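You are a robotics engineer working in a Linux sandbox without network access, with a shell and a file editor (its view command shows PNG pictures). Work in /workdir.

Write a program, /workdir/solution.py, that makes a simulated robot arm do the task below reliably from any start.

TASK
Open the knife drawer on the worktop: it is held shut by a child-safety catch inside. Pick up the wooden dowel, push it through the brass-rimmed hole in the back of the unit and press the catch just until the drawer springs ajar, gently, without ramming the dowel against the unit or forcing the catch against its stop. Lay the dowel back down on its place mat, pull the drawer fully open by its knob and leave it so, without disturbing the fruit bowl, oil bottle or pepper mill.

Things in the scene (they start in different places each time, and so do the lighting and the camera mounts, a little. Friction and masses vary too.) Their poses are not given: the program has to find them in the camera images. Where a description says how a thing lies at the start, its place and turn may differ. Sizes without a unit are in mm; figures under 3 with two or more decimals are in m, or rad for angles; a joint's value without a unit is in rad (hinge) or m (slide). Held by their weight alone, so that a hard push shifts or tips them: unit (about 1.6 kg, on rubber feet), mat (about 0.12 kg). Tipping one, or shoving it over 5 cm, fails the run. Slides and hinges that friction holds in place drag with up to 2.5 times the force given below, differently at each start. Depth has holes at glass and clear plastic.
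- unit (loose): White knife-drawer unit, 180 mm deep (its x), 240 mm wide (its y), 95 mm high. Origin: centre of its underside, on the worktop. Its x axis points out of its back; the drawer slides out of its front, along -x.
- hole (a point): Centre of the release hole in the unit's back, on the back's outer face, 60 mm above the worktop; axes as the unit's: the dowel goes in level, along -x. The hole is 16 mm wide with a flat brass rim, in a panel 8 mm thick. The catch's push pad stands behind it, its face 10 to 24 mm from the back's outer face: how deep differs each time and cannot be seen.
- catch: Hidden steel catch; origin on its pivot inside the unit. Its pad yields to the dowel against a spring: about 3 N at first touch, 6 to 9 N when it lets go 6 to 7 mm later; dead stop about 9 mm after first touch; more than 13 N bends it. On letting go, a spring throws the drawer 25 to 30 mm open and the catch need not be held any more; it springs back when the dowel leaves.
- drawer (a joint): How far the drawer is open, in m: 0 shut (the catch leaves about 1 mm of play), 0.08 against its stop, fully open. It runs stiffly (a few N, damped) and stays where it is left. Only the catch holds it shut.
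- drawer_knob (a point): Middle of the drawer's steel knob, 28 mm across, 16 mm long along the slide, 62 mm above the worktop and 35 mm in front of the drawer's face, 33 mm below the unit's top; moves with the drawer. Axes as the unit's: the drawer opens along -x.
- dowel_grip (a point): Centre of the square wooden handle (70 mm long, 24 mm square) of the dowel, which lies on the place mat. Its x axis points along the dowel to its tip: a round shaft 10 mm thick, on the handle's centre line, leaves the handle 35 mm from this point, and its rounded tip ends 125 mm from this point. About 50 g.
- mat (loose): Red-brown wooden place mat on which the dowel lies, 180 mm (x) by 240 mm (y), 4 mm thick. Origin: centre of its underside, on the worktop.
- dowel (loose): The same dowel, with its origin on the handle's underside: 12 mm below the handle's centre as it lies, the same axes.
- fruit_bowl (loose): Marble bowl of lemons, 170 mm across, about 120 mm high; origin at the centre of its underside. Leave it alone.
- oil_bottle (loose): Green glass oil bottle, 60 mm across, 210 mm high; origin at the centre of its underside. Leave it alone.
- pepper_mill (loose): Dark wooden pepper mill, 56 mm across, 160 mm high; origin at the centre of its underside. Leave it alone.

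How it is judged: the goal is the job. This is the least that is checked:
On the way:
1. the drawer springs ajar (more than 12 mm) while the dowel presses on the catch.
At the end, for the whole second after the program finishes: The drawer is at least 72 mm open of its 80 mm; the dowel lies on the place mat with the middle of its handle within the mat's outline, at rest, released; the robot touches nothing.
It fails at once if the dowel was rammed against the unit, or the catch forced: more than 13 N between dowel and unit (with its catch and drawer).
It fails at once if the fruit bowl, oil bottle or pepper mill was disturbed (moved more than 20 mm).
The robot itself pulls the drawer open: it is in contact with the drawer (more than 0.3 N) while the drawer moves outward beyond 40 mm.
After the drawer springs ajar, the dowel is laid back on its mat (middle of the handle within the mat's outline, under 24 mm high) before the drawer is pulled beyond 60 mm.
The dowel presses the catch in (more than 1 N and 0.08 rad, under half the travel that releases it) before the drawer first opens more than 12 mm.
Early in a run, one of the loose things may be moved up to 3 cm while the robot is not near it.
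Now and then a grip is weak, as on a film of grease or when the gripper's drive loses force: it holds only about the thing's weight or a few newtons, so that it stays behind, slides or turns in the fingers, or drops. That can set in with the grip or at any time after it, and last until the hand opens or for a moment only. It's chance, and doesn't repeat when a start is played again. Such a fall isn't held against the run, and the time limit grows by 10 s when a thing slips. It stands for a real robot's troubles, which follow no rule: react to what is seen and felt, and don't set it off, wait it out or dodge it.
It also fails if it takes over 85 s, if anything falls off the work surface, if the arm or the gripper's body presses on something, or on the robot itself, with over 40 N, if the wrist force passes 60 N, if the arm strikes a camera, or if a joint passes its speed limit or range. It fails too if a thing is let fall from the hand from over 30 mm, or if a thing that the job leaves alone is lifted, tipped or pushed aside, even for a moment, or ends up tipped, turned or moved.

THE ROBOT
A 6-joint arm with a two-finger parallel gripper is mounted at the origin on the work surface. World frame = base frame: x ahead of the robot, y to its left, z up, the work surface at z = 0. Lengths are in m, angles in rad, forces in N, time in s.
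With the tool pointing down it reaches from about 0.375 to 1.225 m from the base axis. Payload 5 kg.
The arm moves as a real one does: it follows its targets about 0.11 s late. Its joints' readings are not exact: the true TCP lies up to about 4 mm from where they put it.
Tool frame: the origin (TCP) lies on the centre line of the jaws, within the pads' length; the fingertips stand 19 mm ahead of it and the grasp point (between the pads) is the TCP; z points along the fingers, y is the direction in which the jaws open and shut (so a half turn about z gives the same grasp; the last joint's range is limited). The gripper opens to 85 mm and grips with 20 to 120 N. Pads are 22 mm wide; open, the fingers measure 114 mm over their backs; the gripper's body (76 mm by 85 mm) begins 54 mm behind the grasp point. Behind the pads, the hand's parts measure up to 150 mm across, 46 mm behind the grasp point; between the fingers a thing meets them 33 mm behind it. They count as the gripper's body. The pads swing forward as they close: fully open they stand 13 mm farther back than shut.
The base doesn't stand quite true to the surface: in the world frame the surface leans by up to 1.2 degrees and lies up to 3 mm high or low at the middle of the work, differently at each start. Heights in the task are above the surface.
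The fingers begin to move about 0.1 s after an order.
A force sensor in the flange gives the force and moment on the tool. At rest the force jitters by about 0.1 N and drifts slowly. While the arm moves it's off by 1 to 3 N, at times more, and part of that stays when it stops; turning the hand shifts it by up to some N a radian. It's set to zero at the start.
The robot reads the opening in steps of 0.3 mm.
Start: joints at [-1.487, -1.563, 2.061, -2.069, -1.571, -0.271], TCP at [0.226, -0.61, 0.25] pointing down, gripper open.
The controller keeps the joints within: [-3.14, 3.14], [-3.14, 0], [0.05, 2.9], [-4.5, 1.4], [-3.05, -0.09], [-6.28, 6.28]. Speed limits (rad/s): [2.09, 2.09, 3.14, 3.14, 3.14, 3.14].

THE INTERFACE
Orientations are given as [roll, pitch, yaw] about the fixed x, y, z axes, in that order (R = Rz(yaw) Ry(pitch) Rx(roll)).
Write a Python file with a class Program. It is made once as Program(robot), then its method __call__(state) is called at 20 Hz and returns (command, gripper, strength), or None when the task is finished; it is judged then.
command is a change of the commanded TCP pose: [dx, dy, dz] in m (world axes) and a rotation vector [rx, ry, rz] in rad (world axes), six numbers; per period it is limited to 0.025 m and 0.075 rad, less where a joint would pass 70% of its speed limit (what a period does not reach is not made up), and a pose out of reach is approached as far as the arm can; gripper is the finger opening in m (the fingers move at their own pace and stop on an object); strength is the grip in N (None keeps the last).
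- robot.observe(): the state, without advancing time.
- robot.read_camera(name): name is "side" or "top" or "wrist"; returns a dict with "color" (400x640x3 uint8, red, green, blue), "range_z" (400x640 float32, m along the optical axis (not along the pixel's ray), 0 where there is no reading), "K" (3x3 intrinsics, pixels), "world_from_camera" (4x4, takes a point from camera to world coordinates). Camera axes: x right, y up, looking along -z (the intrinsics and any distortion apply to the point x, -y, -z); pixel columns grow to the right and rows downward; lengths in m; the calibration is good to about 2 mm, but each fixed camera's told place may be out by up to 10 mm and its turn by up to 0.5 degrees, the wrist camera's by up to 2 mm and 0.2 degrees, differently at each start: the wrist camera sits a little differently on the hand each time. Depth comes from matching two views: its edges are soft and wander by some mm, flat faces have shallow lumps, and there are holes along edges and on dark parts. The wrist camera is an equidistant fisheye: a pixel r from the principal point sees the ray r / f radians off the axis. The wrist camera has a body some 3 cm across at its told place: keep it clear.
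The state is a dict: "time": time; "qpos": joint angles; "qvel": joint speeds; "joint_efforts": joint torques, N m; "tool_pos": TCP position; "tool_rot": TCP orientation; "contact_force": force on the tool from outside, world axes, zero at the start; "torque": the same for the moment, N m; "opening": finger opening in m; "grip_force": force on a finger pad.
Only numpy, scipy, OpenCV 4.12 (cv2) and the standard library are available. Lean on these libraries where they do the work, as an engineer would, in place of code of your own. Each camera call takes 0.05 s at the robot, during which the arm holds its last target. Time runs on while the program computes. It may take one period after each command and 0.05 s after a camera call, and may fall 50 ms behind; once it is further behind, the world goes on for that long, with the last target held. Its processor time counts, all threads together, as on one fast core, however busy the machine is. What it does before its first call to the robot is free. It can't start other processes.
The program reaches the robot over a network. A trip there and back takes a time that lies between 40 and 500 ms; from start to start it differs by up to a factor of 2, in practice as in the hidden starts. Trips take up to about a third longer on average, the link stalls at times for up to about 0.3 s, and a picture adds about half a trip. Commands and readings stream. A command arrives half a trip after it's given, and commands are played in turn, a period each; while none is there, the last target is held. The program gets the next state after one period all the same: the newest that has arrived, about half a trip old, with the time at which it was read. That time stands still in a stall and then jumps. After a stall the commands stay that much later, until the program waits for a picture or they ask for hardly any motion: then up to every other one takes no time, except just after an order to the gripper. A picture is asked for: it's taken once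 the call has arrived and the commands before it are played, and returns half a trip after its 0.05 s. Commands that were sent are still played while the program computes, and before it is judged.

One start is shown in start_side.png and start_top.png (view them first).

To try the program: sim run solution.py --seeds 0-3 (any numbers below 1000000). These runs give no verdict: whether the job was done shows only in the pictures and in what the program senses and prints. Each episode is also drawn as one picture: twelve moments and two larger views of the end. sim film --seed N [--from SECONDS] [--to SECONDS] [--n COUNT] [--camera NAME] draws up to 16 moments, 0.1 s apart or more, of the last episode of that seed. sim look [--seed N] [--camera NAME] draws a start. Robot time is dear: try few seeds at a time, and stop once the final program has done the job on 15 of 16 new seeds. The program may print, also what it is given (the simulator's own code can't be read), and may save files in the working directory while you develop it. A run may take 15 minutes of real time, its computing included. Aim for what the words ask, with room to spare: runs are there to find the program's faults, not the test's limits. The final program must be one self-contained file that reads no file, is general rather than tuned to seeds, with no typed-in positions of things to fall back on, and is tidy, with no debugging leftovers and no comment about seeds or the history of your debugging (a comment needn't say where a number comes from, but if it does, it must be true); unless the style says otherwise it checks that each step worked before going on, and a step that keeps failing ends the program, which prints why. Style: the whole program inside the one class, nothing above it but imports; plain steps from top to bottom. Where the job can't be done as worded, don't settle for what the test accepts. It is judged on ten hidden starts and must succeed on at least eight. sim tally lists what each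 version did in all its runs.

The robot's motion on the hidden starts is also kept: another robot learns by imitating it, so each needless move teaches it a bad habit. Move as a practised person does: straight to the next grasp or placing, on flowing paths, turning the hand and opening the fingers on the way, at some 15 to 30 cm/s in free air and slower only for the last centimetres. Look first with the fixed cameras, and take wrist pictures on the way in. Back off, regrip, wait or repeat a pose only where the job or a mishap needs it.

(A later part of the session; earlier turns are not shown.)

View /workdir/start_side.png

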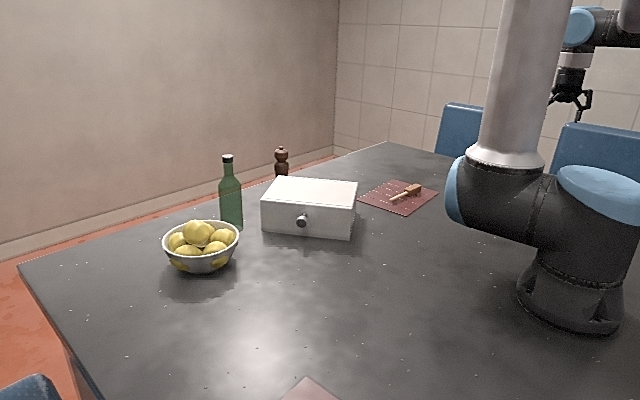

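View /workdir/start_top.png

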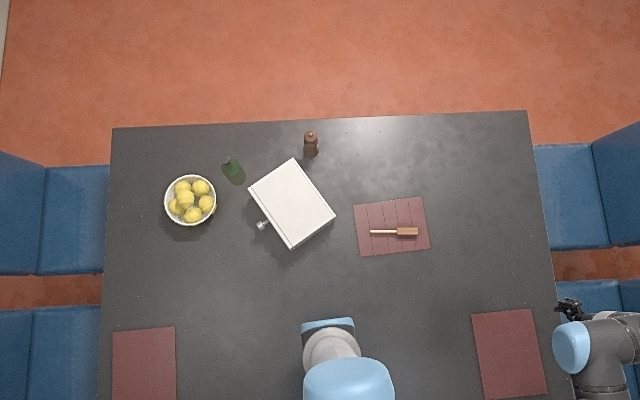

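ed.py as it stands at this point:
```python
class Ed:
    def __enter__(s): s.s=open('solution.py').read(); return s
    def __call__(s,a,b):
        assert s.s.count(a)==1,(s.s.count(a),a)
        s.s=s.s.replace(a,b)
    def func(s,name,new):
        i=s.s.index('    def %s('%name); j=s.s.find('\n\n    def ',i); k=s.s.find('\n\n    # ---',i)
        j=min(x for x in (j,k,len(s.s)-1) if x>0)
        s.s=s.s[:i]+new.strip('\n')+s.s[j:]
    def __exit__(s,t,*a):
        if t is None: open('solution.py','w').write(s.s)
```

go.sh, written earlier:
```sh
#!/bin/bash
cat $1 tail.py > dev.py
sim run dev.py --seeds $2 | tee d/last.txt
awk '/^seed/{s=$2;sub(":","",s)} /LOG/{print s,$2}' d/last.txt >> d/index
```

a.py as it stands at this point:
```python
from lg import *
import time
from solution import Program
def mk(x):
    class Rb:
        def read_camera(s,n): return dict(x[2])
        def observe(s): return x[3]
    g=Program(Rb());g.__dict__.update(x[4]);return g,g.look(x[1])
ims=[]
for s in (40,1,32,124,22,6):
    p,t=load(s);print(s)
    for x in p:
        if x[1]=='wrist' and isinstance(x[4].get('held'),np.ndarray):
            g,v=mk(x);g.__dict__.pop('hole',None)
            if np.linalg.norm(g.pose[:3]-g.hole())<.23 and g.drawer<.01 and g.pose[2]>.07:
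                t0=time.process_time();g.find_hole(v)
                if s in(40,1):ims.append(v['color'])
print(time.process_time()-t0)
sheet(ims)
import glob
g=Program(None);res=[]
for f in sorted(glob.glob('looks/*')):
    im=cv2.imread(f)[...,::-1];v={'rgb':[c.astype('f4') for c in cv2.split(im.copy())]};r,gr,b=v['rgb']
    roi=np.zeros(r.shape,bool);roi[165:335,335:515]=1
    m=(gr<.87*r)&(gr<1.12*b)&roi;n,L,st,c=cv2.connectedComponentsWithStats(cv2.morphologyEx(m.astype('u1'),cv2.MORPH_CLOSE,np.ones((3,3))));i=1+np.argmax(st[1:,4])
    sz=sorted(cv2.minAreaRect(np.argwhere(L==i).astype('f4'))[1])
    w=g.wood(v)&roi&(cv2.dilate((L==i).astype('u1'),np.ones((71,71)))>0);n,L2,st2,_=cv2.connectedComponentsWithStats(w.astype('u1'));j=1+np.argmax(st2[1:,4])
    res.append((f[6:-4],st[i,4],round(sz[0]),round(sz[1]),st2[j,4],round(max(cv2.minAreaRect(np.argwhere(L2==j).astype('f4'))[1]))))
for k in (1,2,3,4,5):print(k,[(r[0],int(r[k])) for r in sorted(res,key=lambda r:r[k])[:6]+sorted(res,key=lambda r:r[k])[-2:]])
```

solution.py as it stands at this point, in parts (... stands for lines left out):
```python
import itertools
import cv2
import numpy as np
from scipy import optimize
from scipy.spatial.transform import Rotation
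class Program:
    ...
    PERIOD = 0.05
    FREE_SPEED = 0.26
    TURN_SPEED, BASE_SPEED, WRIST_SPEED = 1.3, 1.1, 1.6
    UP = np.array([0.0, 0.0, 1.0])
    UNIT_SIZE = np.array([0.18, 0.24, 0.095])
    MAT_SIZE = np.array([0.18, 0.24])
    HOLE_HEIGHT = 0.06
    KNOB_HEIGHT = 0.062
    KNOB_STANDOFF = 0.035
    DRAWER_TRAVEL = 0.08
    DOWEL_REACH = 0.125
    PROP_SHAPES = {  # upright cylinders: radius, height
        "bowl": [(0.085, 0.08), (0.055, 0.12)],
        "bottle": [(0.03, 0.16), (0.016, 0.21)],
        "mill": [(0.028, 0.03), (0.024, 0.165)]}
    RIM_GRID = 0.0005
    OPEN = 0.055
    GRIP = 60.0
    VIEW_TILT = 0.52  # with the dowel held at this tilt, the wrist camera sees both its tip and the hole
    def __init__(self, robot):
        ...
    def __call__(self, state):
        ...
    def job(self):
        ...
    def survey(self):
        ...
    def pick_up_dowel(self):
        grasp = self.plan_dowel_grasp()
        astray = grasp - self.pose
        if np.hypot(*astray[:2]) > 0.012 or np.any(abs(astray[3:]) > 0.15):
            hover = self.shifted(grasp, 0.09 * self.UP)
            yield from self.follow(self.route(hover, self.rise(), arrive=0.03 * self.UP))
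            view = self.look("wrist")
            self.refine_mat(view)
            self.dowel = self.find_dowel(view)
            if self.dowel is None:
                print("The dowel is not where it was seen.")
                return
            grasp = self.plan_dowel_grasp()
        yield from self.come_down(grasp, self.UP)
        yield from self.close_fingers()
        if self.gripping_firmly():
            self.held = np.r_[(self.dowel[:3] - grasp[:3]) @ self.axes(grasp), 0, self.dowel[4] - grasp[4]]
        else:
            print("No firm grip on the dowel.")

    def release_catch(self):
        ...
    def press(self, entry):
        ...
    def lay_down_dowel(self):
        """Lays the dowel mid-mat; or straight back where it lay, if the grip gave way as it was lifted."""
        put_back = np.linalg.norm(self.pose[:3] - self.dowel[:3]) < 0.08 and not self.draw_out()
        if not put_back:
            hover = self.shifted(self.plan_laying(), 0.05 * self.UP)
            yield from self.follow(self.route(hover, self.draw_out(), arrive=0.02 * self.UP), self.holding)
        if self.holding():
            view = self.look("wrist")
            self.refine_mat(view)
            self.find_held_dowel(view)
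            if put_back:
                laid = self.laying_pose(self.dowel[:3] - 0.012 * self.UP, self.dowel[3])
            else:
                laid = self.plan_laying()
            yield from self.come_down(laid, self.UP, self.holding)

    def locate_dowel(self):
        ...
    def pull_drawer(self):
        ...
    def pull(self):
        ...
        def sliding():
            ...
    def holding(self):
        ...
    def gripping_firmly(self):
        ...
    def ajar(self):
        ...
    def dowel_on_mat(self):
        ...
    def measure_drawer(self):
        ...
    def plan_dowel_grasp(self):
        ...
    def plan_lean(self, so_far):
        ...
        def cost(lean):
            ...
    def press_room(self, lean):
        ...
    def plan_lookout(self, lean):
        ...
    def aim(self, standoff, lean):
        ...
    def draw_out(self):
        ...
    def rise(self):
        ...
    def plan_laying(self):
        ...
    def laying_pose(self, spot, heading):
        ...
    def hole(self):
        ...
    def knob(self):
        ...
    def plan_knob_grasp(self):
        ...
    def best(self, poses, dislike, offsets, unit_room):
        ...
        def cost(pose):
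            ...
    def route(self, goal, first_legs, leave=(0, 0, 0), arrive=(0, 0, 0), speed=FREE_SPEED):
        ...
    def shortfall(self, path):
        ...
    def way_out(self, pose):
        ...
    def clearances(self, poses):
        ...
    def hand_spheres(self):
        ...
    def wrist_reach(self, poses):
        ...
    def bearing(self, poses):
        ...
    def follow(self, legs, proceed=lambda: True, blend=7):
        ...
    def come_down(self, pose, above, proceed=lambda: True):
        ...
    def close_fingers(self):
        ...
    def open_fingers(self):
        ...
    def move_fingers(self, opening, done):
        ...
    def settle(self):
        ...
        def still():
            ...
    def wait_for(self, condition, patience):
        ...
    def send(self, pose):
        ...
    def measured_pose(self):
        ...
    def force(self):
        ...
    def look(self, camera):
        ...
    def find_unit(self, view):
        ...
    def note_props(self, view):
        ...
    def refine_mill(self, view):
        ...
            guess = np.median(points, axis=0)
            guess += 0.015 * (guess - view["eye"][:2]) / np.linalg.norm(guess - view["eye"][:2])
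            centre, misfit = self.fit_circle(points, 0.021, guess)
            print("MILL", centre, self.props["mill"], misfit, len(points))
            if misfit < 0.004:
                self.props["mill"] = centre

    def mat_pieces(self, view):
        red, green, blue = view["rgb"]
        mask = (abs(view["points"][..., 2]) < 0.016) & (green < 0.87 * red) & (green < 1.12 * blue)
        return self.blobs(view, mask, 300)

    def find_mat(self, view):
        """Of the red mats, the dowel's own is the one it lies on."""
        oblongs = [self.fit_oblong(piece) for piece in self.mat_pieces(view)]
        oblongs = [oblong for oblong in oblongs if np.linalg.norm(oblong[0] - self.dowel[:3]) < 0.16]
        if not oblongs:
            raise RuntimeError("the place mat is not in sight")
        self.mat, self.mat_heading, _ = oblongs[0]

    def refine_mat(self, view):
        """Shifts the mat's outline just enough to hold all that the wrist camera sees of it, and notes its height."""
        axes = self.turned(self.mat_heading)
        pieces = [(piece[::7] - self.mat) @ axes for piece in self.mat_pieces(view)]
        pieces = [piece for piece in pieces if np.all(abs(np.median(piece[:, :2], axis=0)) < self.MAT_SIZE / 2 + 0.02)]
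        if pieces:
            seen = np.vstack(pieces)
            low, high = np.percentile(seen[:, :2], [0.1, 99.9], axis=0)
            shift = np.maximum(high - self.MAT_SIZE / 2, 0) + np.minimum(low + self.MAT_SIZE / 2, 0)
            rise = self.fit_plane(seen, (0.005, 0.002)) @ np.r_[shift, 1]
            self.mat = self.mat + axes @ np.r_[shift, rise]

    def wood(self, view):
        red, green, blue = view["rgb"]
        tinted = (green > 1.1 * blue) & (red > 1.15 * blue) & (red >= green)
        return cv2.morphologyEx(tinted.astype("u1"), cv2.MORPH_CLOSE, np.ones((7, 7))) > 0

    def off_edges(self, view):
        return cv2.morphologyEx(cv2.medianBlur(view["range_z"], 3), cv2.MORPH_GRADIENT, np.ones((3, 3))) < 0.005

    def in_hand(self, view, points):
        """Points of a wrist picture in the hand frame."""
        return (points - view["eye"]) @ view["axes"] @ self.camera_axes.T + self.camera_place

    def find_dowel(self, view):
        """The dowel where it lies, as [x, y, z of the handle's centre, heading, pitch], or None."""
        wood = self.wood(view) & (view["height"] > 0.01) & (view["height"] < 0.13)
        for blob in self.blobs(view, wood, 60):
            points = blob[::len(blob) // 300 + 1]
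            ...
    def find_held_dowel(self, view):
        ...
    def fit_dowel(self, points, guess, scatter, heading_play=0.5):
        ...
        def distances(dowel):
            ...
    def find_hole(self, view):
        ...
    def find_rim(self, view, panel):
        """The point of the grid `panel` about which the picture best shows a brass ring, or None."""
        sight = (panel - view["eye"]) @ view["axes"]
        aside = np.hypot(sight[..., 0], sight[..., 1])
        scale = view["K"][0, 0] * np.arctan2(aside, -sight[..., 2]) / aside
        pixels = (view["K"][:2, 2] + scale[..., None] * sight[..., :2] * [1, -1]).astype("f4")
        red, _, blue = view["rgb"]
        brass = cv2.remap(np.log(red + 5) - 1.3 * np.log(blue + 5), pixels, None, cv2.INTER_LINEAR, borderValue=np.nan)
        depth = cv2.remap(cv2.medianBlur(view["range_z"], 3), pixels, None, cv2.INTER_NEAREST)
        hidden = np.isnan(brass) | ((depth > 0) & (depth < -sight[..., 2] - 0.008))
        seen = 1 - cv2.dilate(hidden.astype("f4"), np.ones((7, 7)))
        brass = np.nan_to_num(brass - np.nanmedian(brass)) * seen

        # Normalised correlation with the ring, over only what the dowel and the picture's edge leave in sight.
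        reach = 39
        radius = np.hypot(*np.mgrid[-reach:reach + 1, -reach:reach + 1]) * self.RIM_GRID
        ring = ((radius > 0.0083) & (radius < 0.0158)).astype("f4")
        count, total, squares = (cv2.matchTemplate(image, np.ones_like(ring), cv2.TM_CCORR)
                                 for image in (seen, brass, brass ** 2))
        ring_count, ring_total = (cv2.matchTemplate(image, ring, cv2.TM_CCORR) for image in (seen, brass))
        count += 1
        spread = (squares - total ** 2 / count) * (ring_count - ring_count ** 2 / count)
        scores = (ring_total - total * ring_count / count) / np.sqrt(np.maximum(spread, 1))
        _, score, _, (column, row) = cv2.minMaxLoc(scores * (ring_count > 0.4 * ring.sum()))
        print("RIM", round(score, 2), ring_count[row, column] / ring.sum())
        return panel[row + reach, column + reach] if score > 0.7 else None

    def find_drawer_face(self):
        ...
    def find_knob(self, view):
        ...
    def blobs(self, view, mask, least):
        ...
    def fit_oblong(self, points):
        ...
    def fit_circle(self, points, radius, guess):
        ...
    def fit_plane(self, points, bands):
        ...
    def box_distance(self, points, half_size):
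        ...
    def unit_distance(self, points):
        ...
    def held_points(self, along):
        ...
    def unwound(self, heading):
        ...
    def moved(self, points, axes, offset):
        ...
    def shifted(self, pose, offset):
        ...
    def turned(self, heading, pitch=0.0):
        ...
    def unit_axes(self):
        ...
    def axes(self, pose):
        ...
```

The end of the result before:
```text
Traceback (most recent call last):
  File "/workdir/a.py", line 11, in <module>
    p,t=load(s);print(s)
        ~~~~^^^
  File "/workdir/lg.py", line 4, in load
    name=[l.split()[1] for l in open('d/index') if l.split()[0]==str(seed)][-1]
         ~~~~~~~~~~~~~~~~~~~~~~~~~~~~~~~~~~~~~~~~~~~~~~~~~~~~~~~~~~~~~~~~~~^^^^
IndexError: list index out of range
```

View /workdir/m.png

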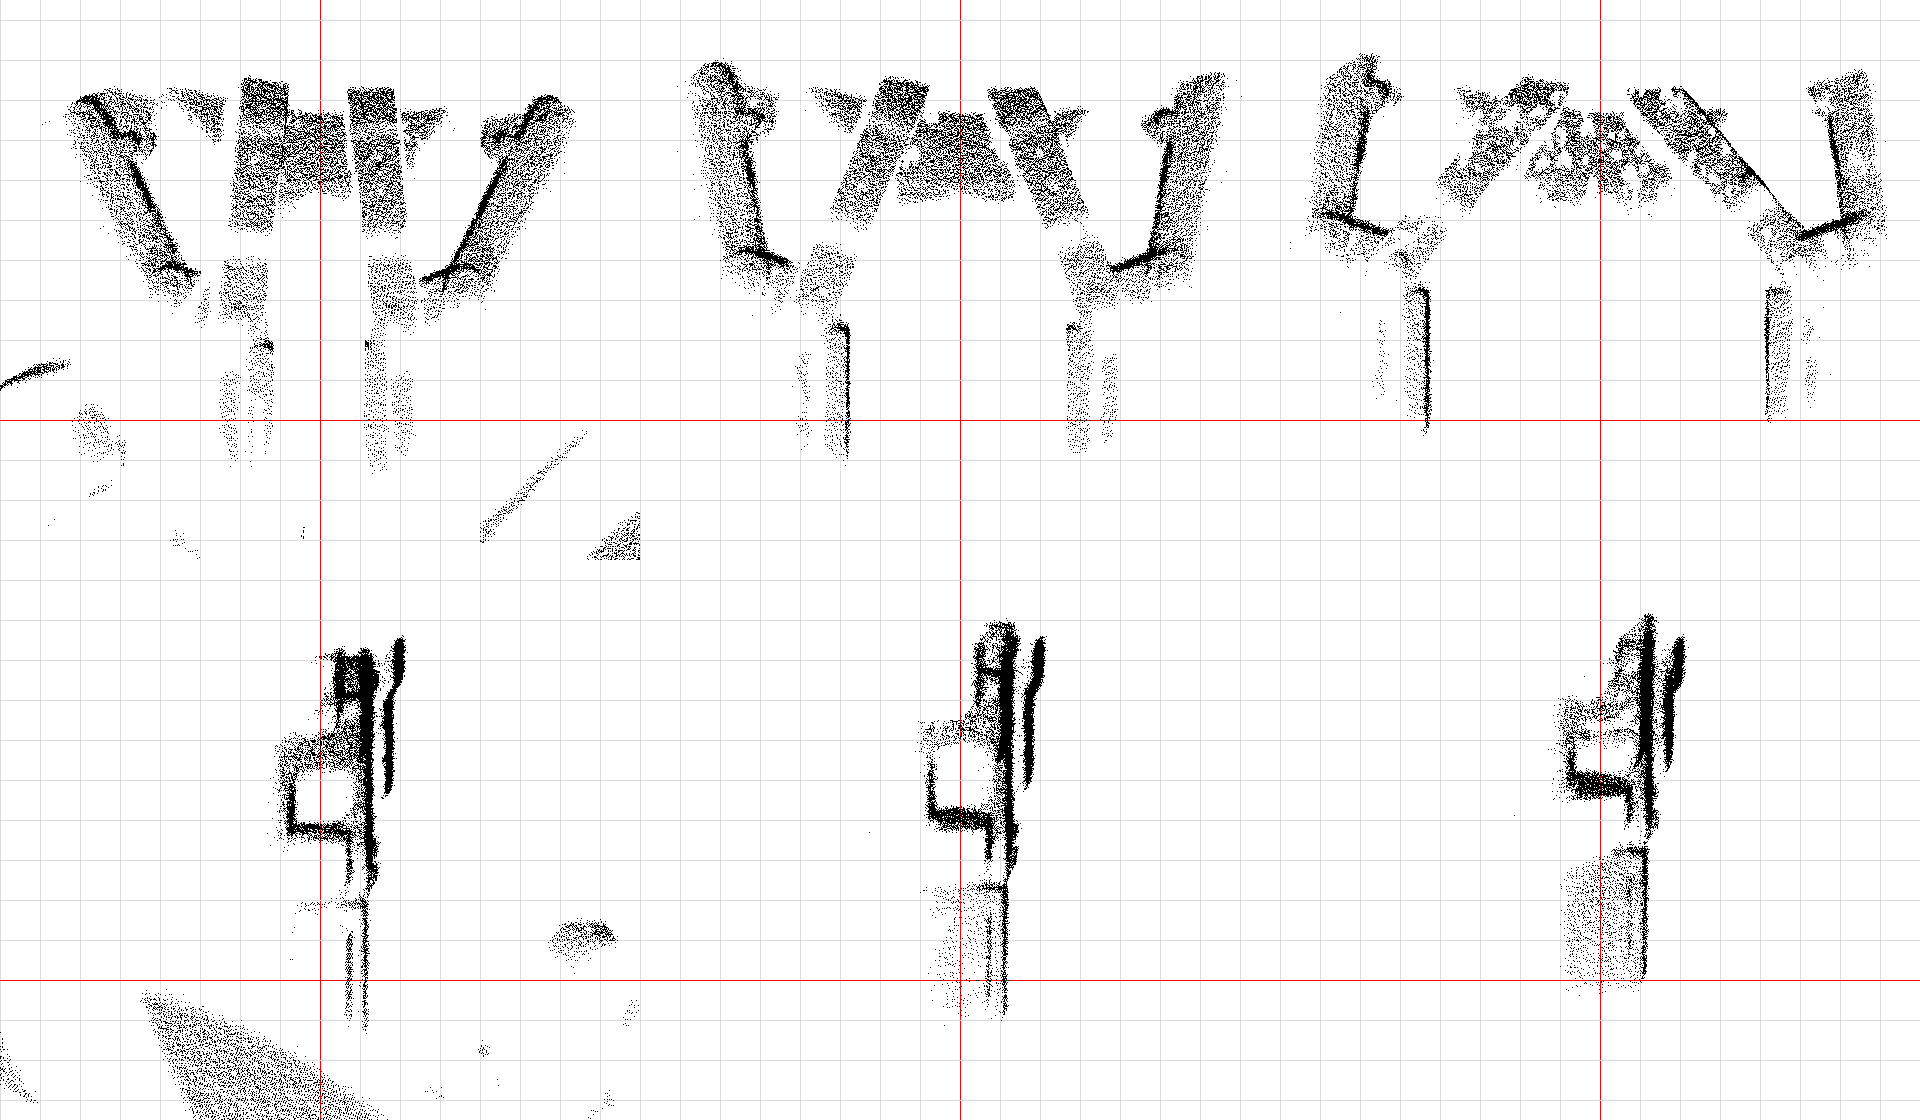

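```bash
cd /workdir; awk '/^seed/{s=$2;sub(":","",s)} /LOG/{print s,$2}' d/inj40.txt >> d/index; sed -i "s/g,v=mk(x);g.__dict__.pop('hole',None)/x[4].pop('hole',None);g,v=mk(x)/" a.py; OMP_NUM_THREADS=1 python3 a.py | cut -c1-200
```

View /workdir/m.png

```text
40
RIM 0.91 1.0
HOLE [0.5613 0.016  0.064 ] -0.015599785468607524 0.010656430592873835 -0.009333214575913117
RIM 0.92 1.0
HOLE [0.5618 0.016  0.0635] -0.002898125866337533 0.009873039445340152 -0.00042891118730309824
RIM 0.85 0.40326858
HOLE [0.5608 0.016  0.065 ] 0.0015509858220663436 0.009686045705909469 -0.0007543513757664959
RIM 0.92 0.7168729
HOLE [0.5618 0.0159 0.0625] -0.0017449895937296555 0.005093122377376209 0.0003843370336002464
1
RIM 0.9 0.54019433
HOLE [0.6455 0.1113 0.0645] 0.025023076072036844 -0.0036370242237287465 0.03355069214490005
RIM 0.87 1.0
HOLE [0.6456 0.1111 0.064 ] 0.001285891727434542 -0.0029769486402739004 0.00022089108186451693
RIM 0.87 0.99999976
HOLE [0.6455 0.1112 0.064 ] -6.24256843757461e-05 -0.0007663364861020347 -0.000790924412844698
32
RIM 0.88 0.8966431
HOLE [ 0.6372 -0.103   0.064 ] -0.0023698311426535983 0.002275283053355708 0.020437001649538752
RIM 0.92 1.0
HOLE [ 0.6374 -0.1024  0.065 ] -0.002075838210442192 -0.0019187521157507776 -0.0008587166424356688
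RIM 0.93 1.0
HOLE [ 0.6372 -0.103   0.0655] -0.0002580239577301453 0.006081459997113973 -7.961212374711761e-05
124
RIM 0.79 1.0
HOLE [0.6821 0.0971 0.061 ] -0.004444993880833325 0.01854092147808507 -0.015178975974207242
RIM 0.86 1.0000001
HOLE [0.6826 0.0963 0.061 ] 0.0004955389778249022 0.016168878983342322 0.00030806274043252926
22
RIM 0.86 1.0
HOLE [0.6851 0.0627 0.062 ] 0.018688373658872704 0.005846797911177651 -0.0035548570239227403
RIM 0.89 0.9999999
HOLE [0.685  0.0621 0.0615] -0.0003811165557988258 0.00695280418899597 -0.0003551965788604204
6
RIM 0.91 1.0
HOLE [0.6112 0.0699 0.0675] -0.0023245492302927566 0.014376400887432956 0.010951075508141261
RIM 0.91 1.0
HOLE [0.6112 0.0699 0.068 ] 0.00046300994101019816 0.013645344045056004 -0.0005811383231909372
0.021626495000000023
1 [('147', 2374), ('102', 2430), ('173', 2858), ('239', 3070), ('149', 3143), ('297', 3159), ('248', 4076), ('189', 4949)]
2 [('182', 52), ('253', 52), ('102', 53), ('113', 53), ('173', 53), ('184', 53), ('127', 63), ('189', 78)]
3 [('147', 61), ('167', 69), ('173', 69), ('230', 70), ('156', 71), ('169', 71), ('271', 80), ('189', 115)]
4 [('269', 314), ('253', 335), ('110', 344), ('167', 354), ('239', 359), ('102', 362), ('103', 598), ('160', 620)]
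5 [('102', 46), ('173', 46), ('100', 47), ('183', 47), ('253', 47), ('269', 47), ('189', 55), ('204', 55)]
```

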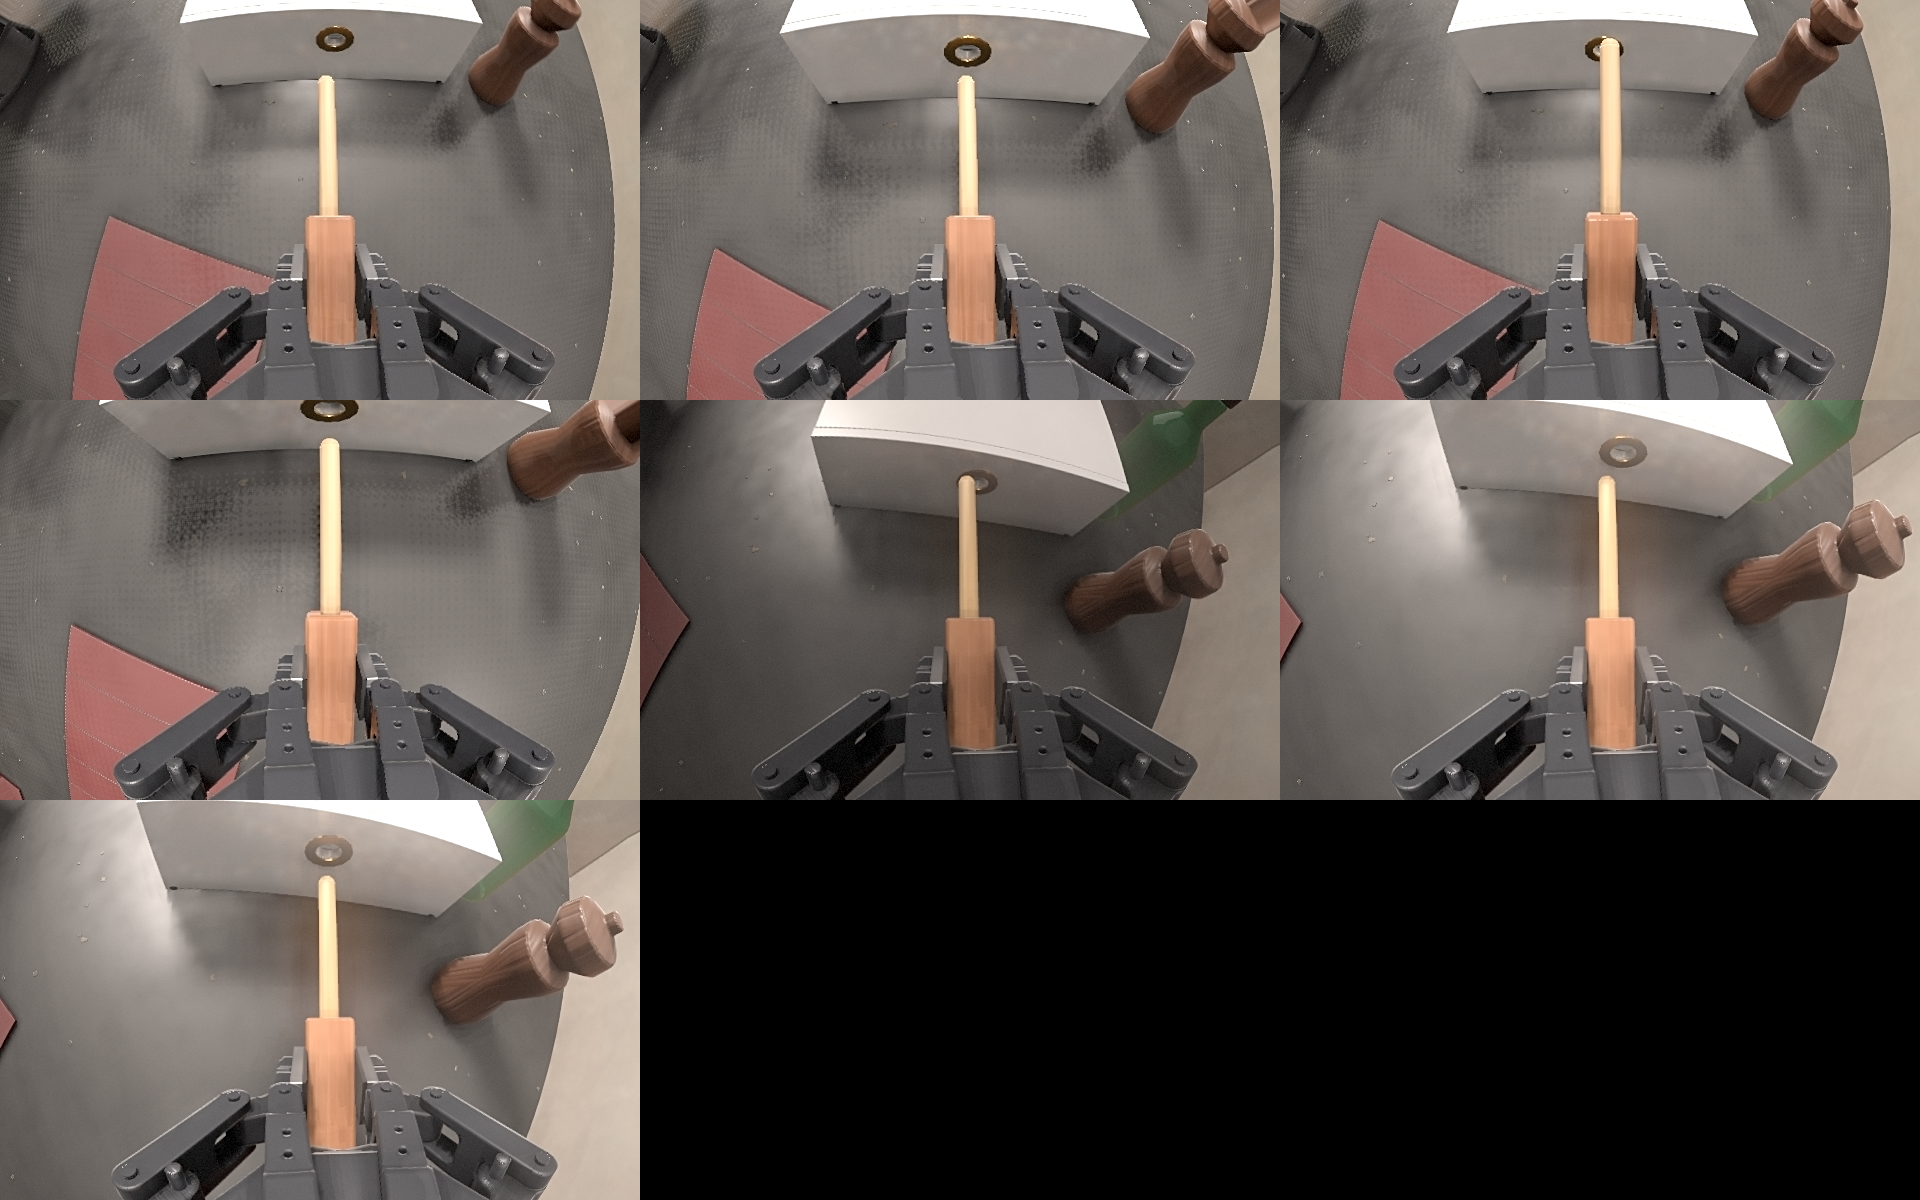

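```bash
cd /workdir; python3 -c "
import cv2,numpy as np
ims=[]
for s in (147,102,173,189,239,248):
    im=cv2.imread(f'looks/{s}.png')[160:400,320:600];b,g,r=cv2.split(im.astype('f4'));m=(g<.87*r)&(g<1.12*b);m2=(g<.91*r)&(g<1.12*b)
    o=im.copy();o[m2]=(255,0,0);o[m]=(0,255,0);ims.append(cv2.resize(np.vstack([im,o]),None,fx=1.15,fy=1.15))
cv2.imwrite('m.png',np.hstack(ims))
"
```

View /workdir/m.png

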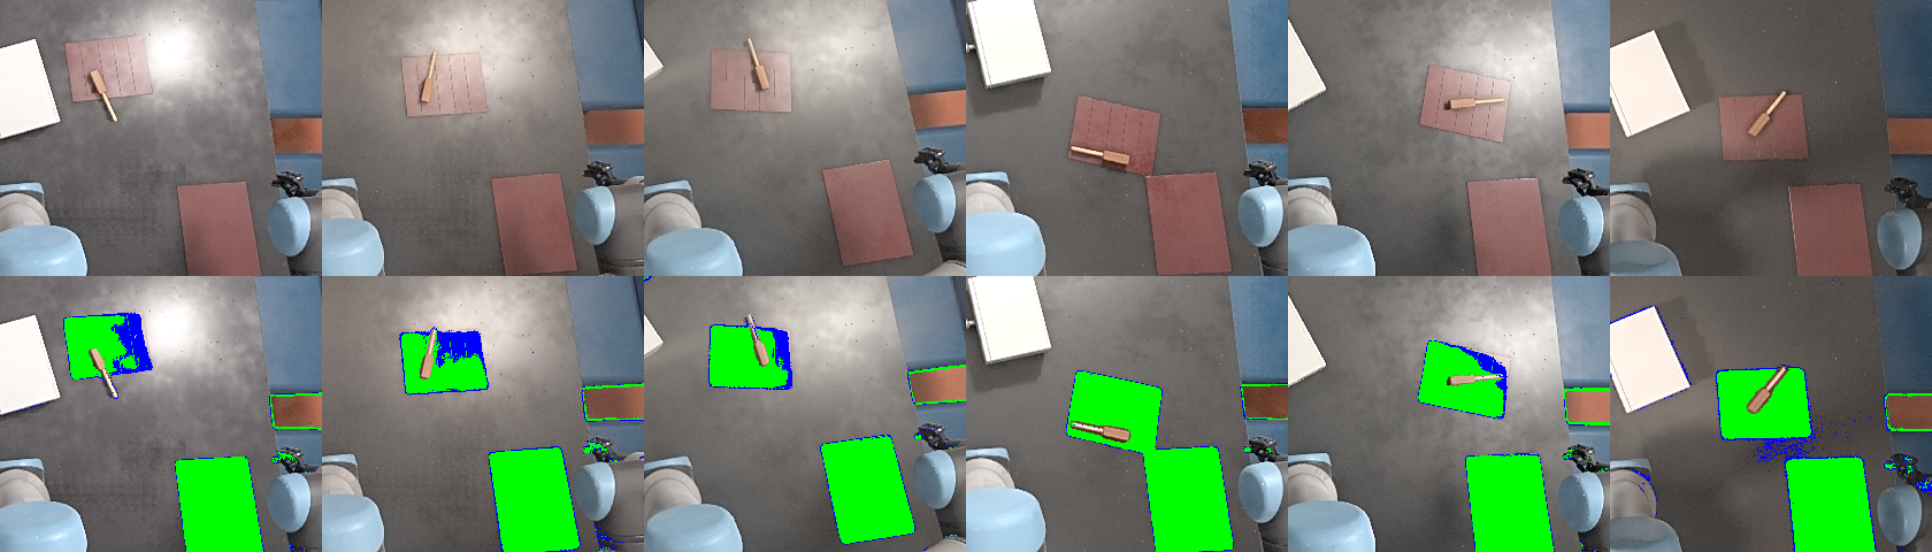

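```bash
cd /workdir; python3 - <<'E'
from ed import Ed
with Ed() as rep:
  rep("score > 0.7 else","score > 0.62 else")
  rep.func('mat_pieces','''
    def mat_points(self, view):
        red, green, blue = view["rgb"]
        return view["points"][(abs(view["height"]) < 0.01) & (red - 2 * green + blue > 0.06 * red + 2) & (green < 1.12 * blue)]
''')
  rep.func('find_mat','''
    def find_mat(self, view):
        """Of the red mats, the dowel's own is the one under its handle."""
        points = self.mat_points(view)
        points = points[np.linalg.norm(points - self.dowel[:3], axis=1) < np.linalg.norm(self.MAT_SIZE)]
        cover, self.mat, self.mat_heading = max(
            (self.fit_mat(points, self.dowel[:3] * [1, 1, 0], heading, self.MAT_SIZE / 2)
             for heading in np.radians(np.arange(0, 180, 5))), key=lambda fit: fit[0])
        print("MAT", cover, self.mat, self.mat_heading)
        if cover < 0.4:
            raise RuntimeError("the place mat is not in sight")
''')
  rep.func('refine_mat','''
    def refine_mat(self, view):
        """Corrects the mat's place and height by as much of it as the wrist camera sees."""
        points = self.mat_points(view)[::3]
        cover, centre, _ = self.fit_mat(points, self.mat, self.mat_heading, np.array([0.05, 0.05]))
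        if cover > 0.2:
            local = (points - centre) @ self.turned(self.mat_heading)
            local = local[np.all(abs(local[:, :2]) < self.MAT_SIZE / 2 - 0.01, axis=1)]
            self.mat = centre + self.UP * self.fit_plane(local, (0.005, 0.002))[2]
        print("MAT", cover, self.mat)

    def fit_mat(self, points, around, heading, leeway):
        """Slides the mat's outline from `around`, no further than need be, to take in most of the points.
        Returns the share of it that they cover, its centre and its heading."""
        cell, axes = 0.005, self.turned(heading)
        size, slack = np.round(self.MAT_SIZE / cell).astype(int), np.round(leeway / cell).astype(int)
        grid = np.zeros(size + 2 * slack, "f4")
        cells = np.floor(((points - around) @ axes)[:, :2] / cell + size / 2 + slack).astype(int)
        grid[tuple(cells[np.all((cells >= 0) & (cells < grid.shape), axis=1)].T)] = 1
        covers = cv2.matchTemplate(grid, np.ones(size, "f4"), cv2.TM_CCORR).ravel() / size.prod()
        shifts = (np.indices(2 * slack + 1).reshape(2, -1).T - slack) * cell
        best = np.argmax(covers - 0.3 * np.linalg.norm(shifts, axis=1))
        return covers[best], around + axes @ np.r_[shifts[best], 0], heading
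''')
E
./go.sh solution.py 189,147,207,288,133,214 ; grep -v -e LOG -e printed -e drawn -e SETTLE -e DOWEL -e STEP -e HELD -e UNIT -e HOLE d/last.txt | cut -c1-150; sim tally | tail -2
```

```text
seed 189: ran (24.82 s, 0.08 s of it while the program computed)
  peaks (forces smoothed over 0.04 s; joint_speed as a share of its limit): {'wrist_N': 10.25, 'joint_speed': 0.43}
    MAT 0.8802082626907913 [ 0.3672 -0.3802  0.    ] 2.9670597283903604
    BEST [ 0.314 -0.366  0.026  1.374  0.52   0.   ] [0.259 0.647] 0.441
    ROUTE 0 0 [0.2596 0.6505] 0.262
    MAT 0.6313657407407407 [ 0.3649 -0.3646  0.0075]
    BEST [ 0.302 -0.361  0.033  1.352  0.52   0.   ] [0.265 0.652] 0.429
    BEST [ 0.69  -0.306  0.113  1.788  0.52   0.   ] [0.055 0.335] 0.715
    ROUTE 3 0 [0.0552 0.3353] 0.113
    The grip on the dowel has given way.
    MAT 0.5277777777777778 [ 0.3649 -0.3646  0.0074]
    BEST [ 0.303 -0.36   0.032  1.354  0.52   0.   ] [0.273 0.653] 0.429
    BEST [ 0.689 -0.305  0.113  1.783  0.52   0.   ] [0.055 0.333] 0.713
    ROUTE 3 0 [0.0552 0.3332] 0.113
    RIM 0.91 1.0
    ROUTE 0 0 [0.022  0.3137] 0.113
    RIM 0.93 1.0
    TOUCH 0.014605916341193821 0.015094231012024017 0.018178154778318648 [ 3.5024 -0.2162  0.1316] [0.2892 0.2796 0.2145]
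    BEST [ 0.368 -0.388  0.034  1.775  0.511  0.   ] [0.206 0.591] 0.522
    ROUTE 0 0 [0.03   0.3203] 0.091
    MAT 0.6006944444444444 [ 0.3599 -0.3637  0.0076]
    BEST [ 0.364 -0.388  0.034  1.775  0.511  0.   ] [0.209 0.594] 0.519
    BEST [0.593 0.096 0.07  1.775 0.    0.   ] [0.022 0.077] 0.454
    ROUTE 2 0 [0.0392 0.1235] 0.171
    KNOB -0.00407599088861315 [-0.0041 -0.0023] 0.0004146956040421111 6301 665
    PULL 0.0007497070594720982 [3.2 3.3 3.4 3.  2.7 3.1 6.7]
    Done: the dowel is on its mat and the drawer is 80 mm open.
seed 147: ran (22.13 s, 0.07 s of it while the program computed)
  peaks (forces smoothed over 0.04 s; joint_speed as a share of its limit): {'wrist_N': 10.44, 'joint_speed': 0.47}
    MAT 0.9253472222222222 [ 0.5878 -0.2776  0.    ] 0.08726646259971647
    BEST [ 0.535 -0.248  0.028 -2.774  0.52   0.   ] [0.074 0.24 ] 0.555
    ROUTE 0 0 [0.099  0.2785] 0.25
    MAT 0.44155092592592593 [ 0.5783 -0.2835  0.0007]
    BEST [ 0.537 -0.24   0.026 -2.749  0.52   0.   ] [0.066 0.228] 0.552
    BEST [ 0.571 -0.279  0.113 -4.456  0.52   0.   ] [0.055 0.308] 0.602
    ROUTE 0 0 [0.0518 0.2272] 0.113
    RIM 0.9 0.9999999
    ROUTE 0 0 [0.022  0.2768] 0.113
    RIM 0.92 1.0
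    TOUCH 0.02178965093076342 0.022246855079248583 0.02578965093076342 [ 3.1982 -0.2065  0.4527] [0.3167 0.2714 0.2789]
    BEST [ 0.584 -0.307  0.027 -4.449  0.525  0.   ] [0.093 0.321] 0.632
    ROUTE 0 0 [0.03   0.2815] 0.085
    MAT 0.6151620370370371 [ 0.582  -0.2681  0.0021]
    BEST [ 0.588 -0.291  0.029 -4.449  0.523  0.   ] [0.079 0.306] 0.625
    BEST [ 0.468  0.129  0.066 -4.449  0.     0.   ] [0.022 0.131] 0.333
    ROUTE 2 0 [0.0334 0.1663] 0.167
    KNOB -0.0013521097138201876 [-0.0032 -0.0011] 0.0004243509580761414 6129 645
    PULL 0.0008000000000000102 [1.9 0.9 1.2 1.2 1.2 1.2 1.2 0.6 1.1 1.2 4.4 4.4]
    Done: the dowel is on its mat and the drawer is 78 mm open.
seed 207: ran (14.26 s, 0.17 s of it while the program computed)
  peaks (forces smoothed over 0.04 s; joint_speed as a share of its limit): {'wrist_N': 7.31, 'joint_speed': 0.51}
    MAT 0.8761574074074074 [ 0.444 -0.458  0.   ] 2.9670597283903604
    BEST [ 0.478 -0.506  0.027 -4.278  0.52   0.   ] [0.496 0.543] 0.702
    ROUTE 0 0 [0.4966 0.5457] 0.239
    MAT 0.8692129629629629 [ 0.4474 -0.4383  0.007 ]
    BEST [ 0.486 -0.492  0.032 -4.282  0.52   0.   ] [0.482 0.528] 0.696
    LEAN (0, 0.23) -0.01981789658612847 [ 0.0705 -0.0045 -0.06  ]
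    BEST [ 0.898  0.056  0.113 -3.582  0.52   0.   ] [0.054 0.051] 0.899
    ROUTE 17 0.0006 [0.0535 0.0459] 0.113
    RIM 0.9 0.9840989
    MILL [0.7638 0.0436] [0.7544 0.0358] 0.001332627600585539 427
    LEAN (0, 0.16) -0.02844347309199343 [ 0.0717 -0.0001 -0.0675]
    BEST [ 0.468 -0.447  0.033 -3.582  0.514  0.   ] [0.409 0.476] 0.647
    ROUTE 17 0 [0.0532 0.0334] 0.113
    MAT 0.6603009259259259 [ 0.4416 -0.4423  0.0061]
    BEST [ 0.463 -0.452  0.032 -3.582  0.514  0.   ] [0.415 0.483] 0.646
    Stopped: the hole can't be reached without touching what stands behind the unit
seed 288: ran (22.56 s, 0.07 s of it while the program computed)
  peaks (forces smoothed over 0.04 s; joint_speed as a share of its limit): {'wrist_N': 9.16, 'joint_speed': 0.55}
    MAT 0.8767361111111112 [ 0.5247 -0.4319  0.    ] 2.9670597283903604
    BEST [ 0.561 -0.372  0.027 -3.367  0.52   0.   ] [0.149 0.397] 0.673
    ROUTE 0 0 [0.1542 0.3974] 0.252
    MAT 0.7980324074074074 [ 0.51   -0.4293  0.0006]
    BEST [ 0.555 -0.364  0.026 -3.333  0.52   0.   ] [0.137 0.39 ] 0.662
    BEST [ 0.741 -0.209  0.113 -3.919  0.52   0.   ] [0.055 0.209] 0.767
    ROUTE 0 0.0011 [0.0489 0.2092] 0.113
    RIM 0.92 0.9999999
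    MILL [0.7484 0.0984] [0.748  0.0929] 0.0015733448617164265 434
    ROUTE 0 0 [0.022 0.2  ] 0.113
    RIM 0.93 0.99999976
    MILL [0.7481 0.0987] [0.7484 0.0984] 0.001657698151179299 402
    TOUCH 0.015193305276309799 0.016332093955545093 0.018759861577748786 [ 2.7884 -0.2485 -0.1221] [0.2416 0.315  0.2646]
    BEST [ 0.528 -0.445  0.027 -3.92   0.514  0.   ] [0.21  0.515] 0.699
    ROUTE 0 0 [0.03   0.2028] 0.085
    MAT 0.6342592592592593 [ 0.5108 -0.4244  0.0009]
    BEST [ 0.529 -0.441  0.027 -3.92   0.515  0.   ] [0.205 0.51 ] 0.697
    BEST [ 0.44   0.086  0.066 -3.92   0.     0.   ] [0.022 0.229] 0.262
    ROUTE 2 0 [0.0371 0.2246] 0.167
    KNOB -0.0031016570394410553 [-0.0026 -0.0012] 0.00045190567600692823 6337 619
    PULL 0.0008000000000000127 [2.5 2.8 2.5 3.2 3.3 3.1 7.5 7.5]
    Done: the dowel is on its mat and the drawer is 78 mm open.
seed 133: ran (22.98 s, 0.07 s of it while the program computed)
  peaks (forces smoothed over 0.04 s; joint_speed as a share of its limit): {'wrist_N': 12.02, 'joint_speed': 0.57}
    MAT 0.8935185185185185 [ 0.4044 -0.2756  0.    ] 0.17453292519943295
    BEST [ 0.383 -0.3    0.028 -1.387  0.52   0.   ] [0.128 0.404] 0.249
    ROUTE 0 0 [0.1554 0.4306] 0.246
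    MAT 0.5896990740740741 [ 0.4128 -0.2944  0.0031]
    BEST [ 0.376 -0.299  0.028 -1.366  0.52   0.   ] [0.132 0.412] 0.239
    BEST [ 0.725 -0.206  0.113 -4.001  0.52   0.   ] [0.055 0.224] 0.746
    ROUTE 3 0 [0.054 0.224] 0.113
    RIM 0.92 1.0
    MILL [0.7598 0.1074] [0.7637 0.1065] 0.0016436319392233514 433
    ROUTE 0 0 [0.022  0.2156] 0.113
    RIM 0.93 1.0
    MILL [0.7599 0.1079] [0.7598 0.1074] 0.0020426221360420917 404
    TOUCH 0.019882517319202188 0.02024105136130345 0.022449999999999897 [ 3.7539 -0.4167  0.0653] [0.3178 0.2774 0.2927]
    BEST [ 0.429 -0.314  0.029 -4.006  0.527  0.   ] [0.142 0.453] 0.537
    ROUTE 5 0 [0.03   0.2183] 0.087
    MAT 0.703125 [ 0.3946 -0.2774  0.0058]
    BEST [ 0.41  -0.296  0.032 -4.006  0.525  0.   ] [0.127 0.449] 0.51
    BEST [ 0.447  0.108  0.07  -4.006  0.     0.   ] [0.022 0.198] 0.282
    ROUTE 2 0 [0.0342 0.2062] 0.17
    KNOB -0.0015935711770237657 [-0.0041 -0.0041] 0.000442813912617435 5981 626
    PULL 0.0008000000000000335 [5.5 5.7 6.3 6.4 6.2 6.2 5.8 5.6 9.1]
    Done: the dowel is on its mat and the drawer is 80 mm open.
seed 214: ran (23.79 s, 0.15 s of it while the program computed)
  peaks (forces smoothed over 0.04 s; joint_speed as a share of its limit): {'wrist_N': 8.18, 'joint_speed': 0.36}
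    MAT 0.8848379629629629 [ 0.5893 -0.386   0.    ] 2.8797932657906435
    BEST [ 0.593 -0.382  0.029  1.768  0.52   0.   ] [0.352 0.409] 0.679
    ROUTE 0 0 [0.3522 0.4128] 0.26
    MAT 0.6446759259259259 [ 0.5848 -0.3641  0.0037]
    BEST [ 0.599 -0.366  0.029  1.758  0.52   0.   ] [0.335 0.391] 0.671
    LEAN (-0.75, -0.29) 0.008166447299814372 [ 0.1402  0.0118 -0.06  ]
    BEST [ 0.764 -0.065  0.11   2.365  0.52  -0.75 ] [0.053 0.057] 0.673
    ROUTE 0 0 [0.0525 0.0572] 0.11
    RIM 0.9 0.9999999
    MILL [0.8031 0.0563] [0.794  0.0451] 0.0014741237667550387 421
    LEAN (-0.75, -0.29) 0.005788471893173903 [ 0.1448  0.0078 -0.065 ]
    ROUTE 0 0 [0.0207 0.0058] 0.11
    RIM 0.91 1.0
    MILL [0.8022 0.0552] [0.8031 0.0563] 0.0015107326731815425 419
    TOUCH 0.012765231926570647 0.013165964080393035 0.015249999999999906 [ 3.5803 -0.4664 -0.2175] [0.269  0.2473 0.2359]
    BEST [ 0.601 -0.381  0.03   2.371  0.51   0.   ] [0.32  0.406] 0.718
    ROUTE 0 0 [0.0277 0.006 ] 0.087
    MAT 0.6307870370370371 [ 0.5848 -0.3641  0.0038]
    BEST [ 0.601 -0.381  0.03   2.371  0.512  0.   ] [0.32  0.406] 0.719
    BEST [0.458 0.227 0.071 2.661 0.    0.   ] [0.022 0.101] 0.328
    ROUTE 0 0 [0.0291 0.1327] 0.158
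    KNOB -0.0030075526220516777 [-0.0047 -0.0035] 0.00043437850643692974 6244 675
    PULL 0.0007700730342923022 [14.9 15.1 15.1 14.7 14.7 14.2 20. ]
    Done: the dowel is on its mat and the drawer is 78 mm open.
6 run
version 10, dev.py: 6 runs, on seeds 133,147,189,207,214,288; peak wrist force 12 N, highest fall 0 mm, largest shift of a thing to be left alone 0 mm
The program as it stands hasn't run.
```

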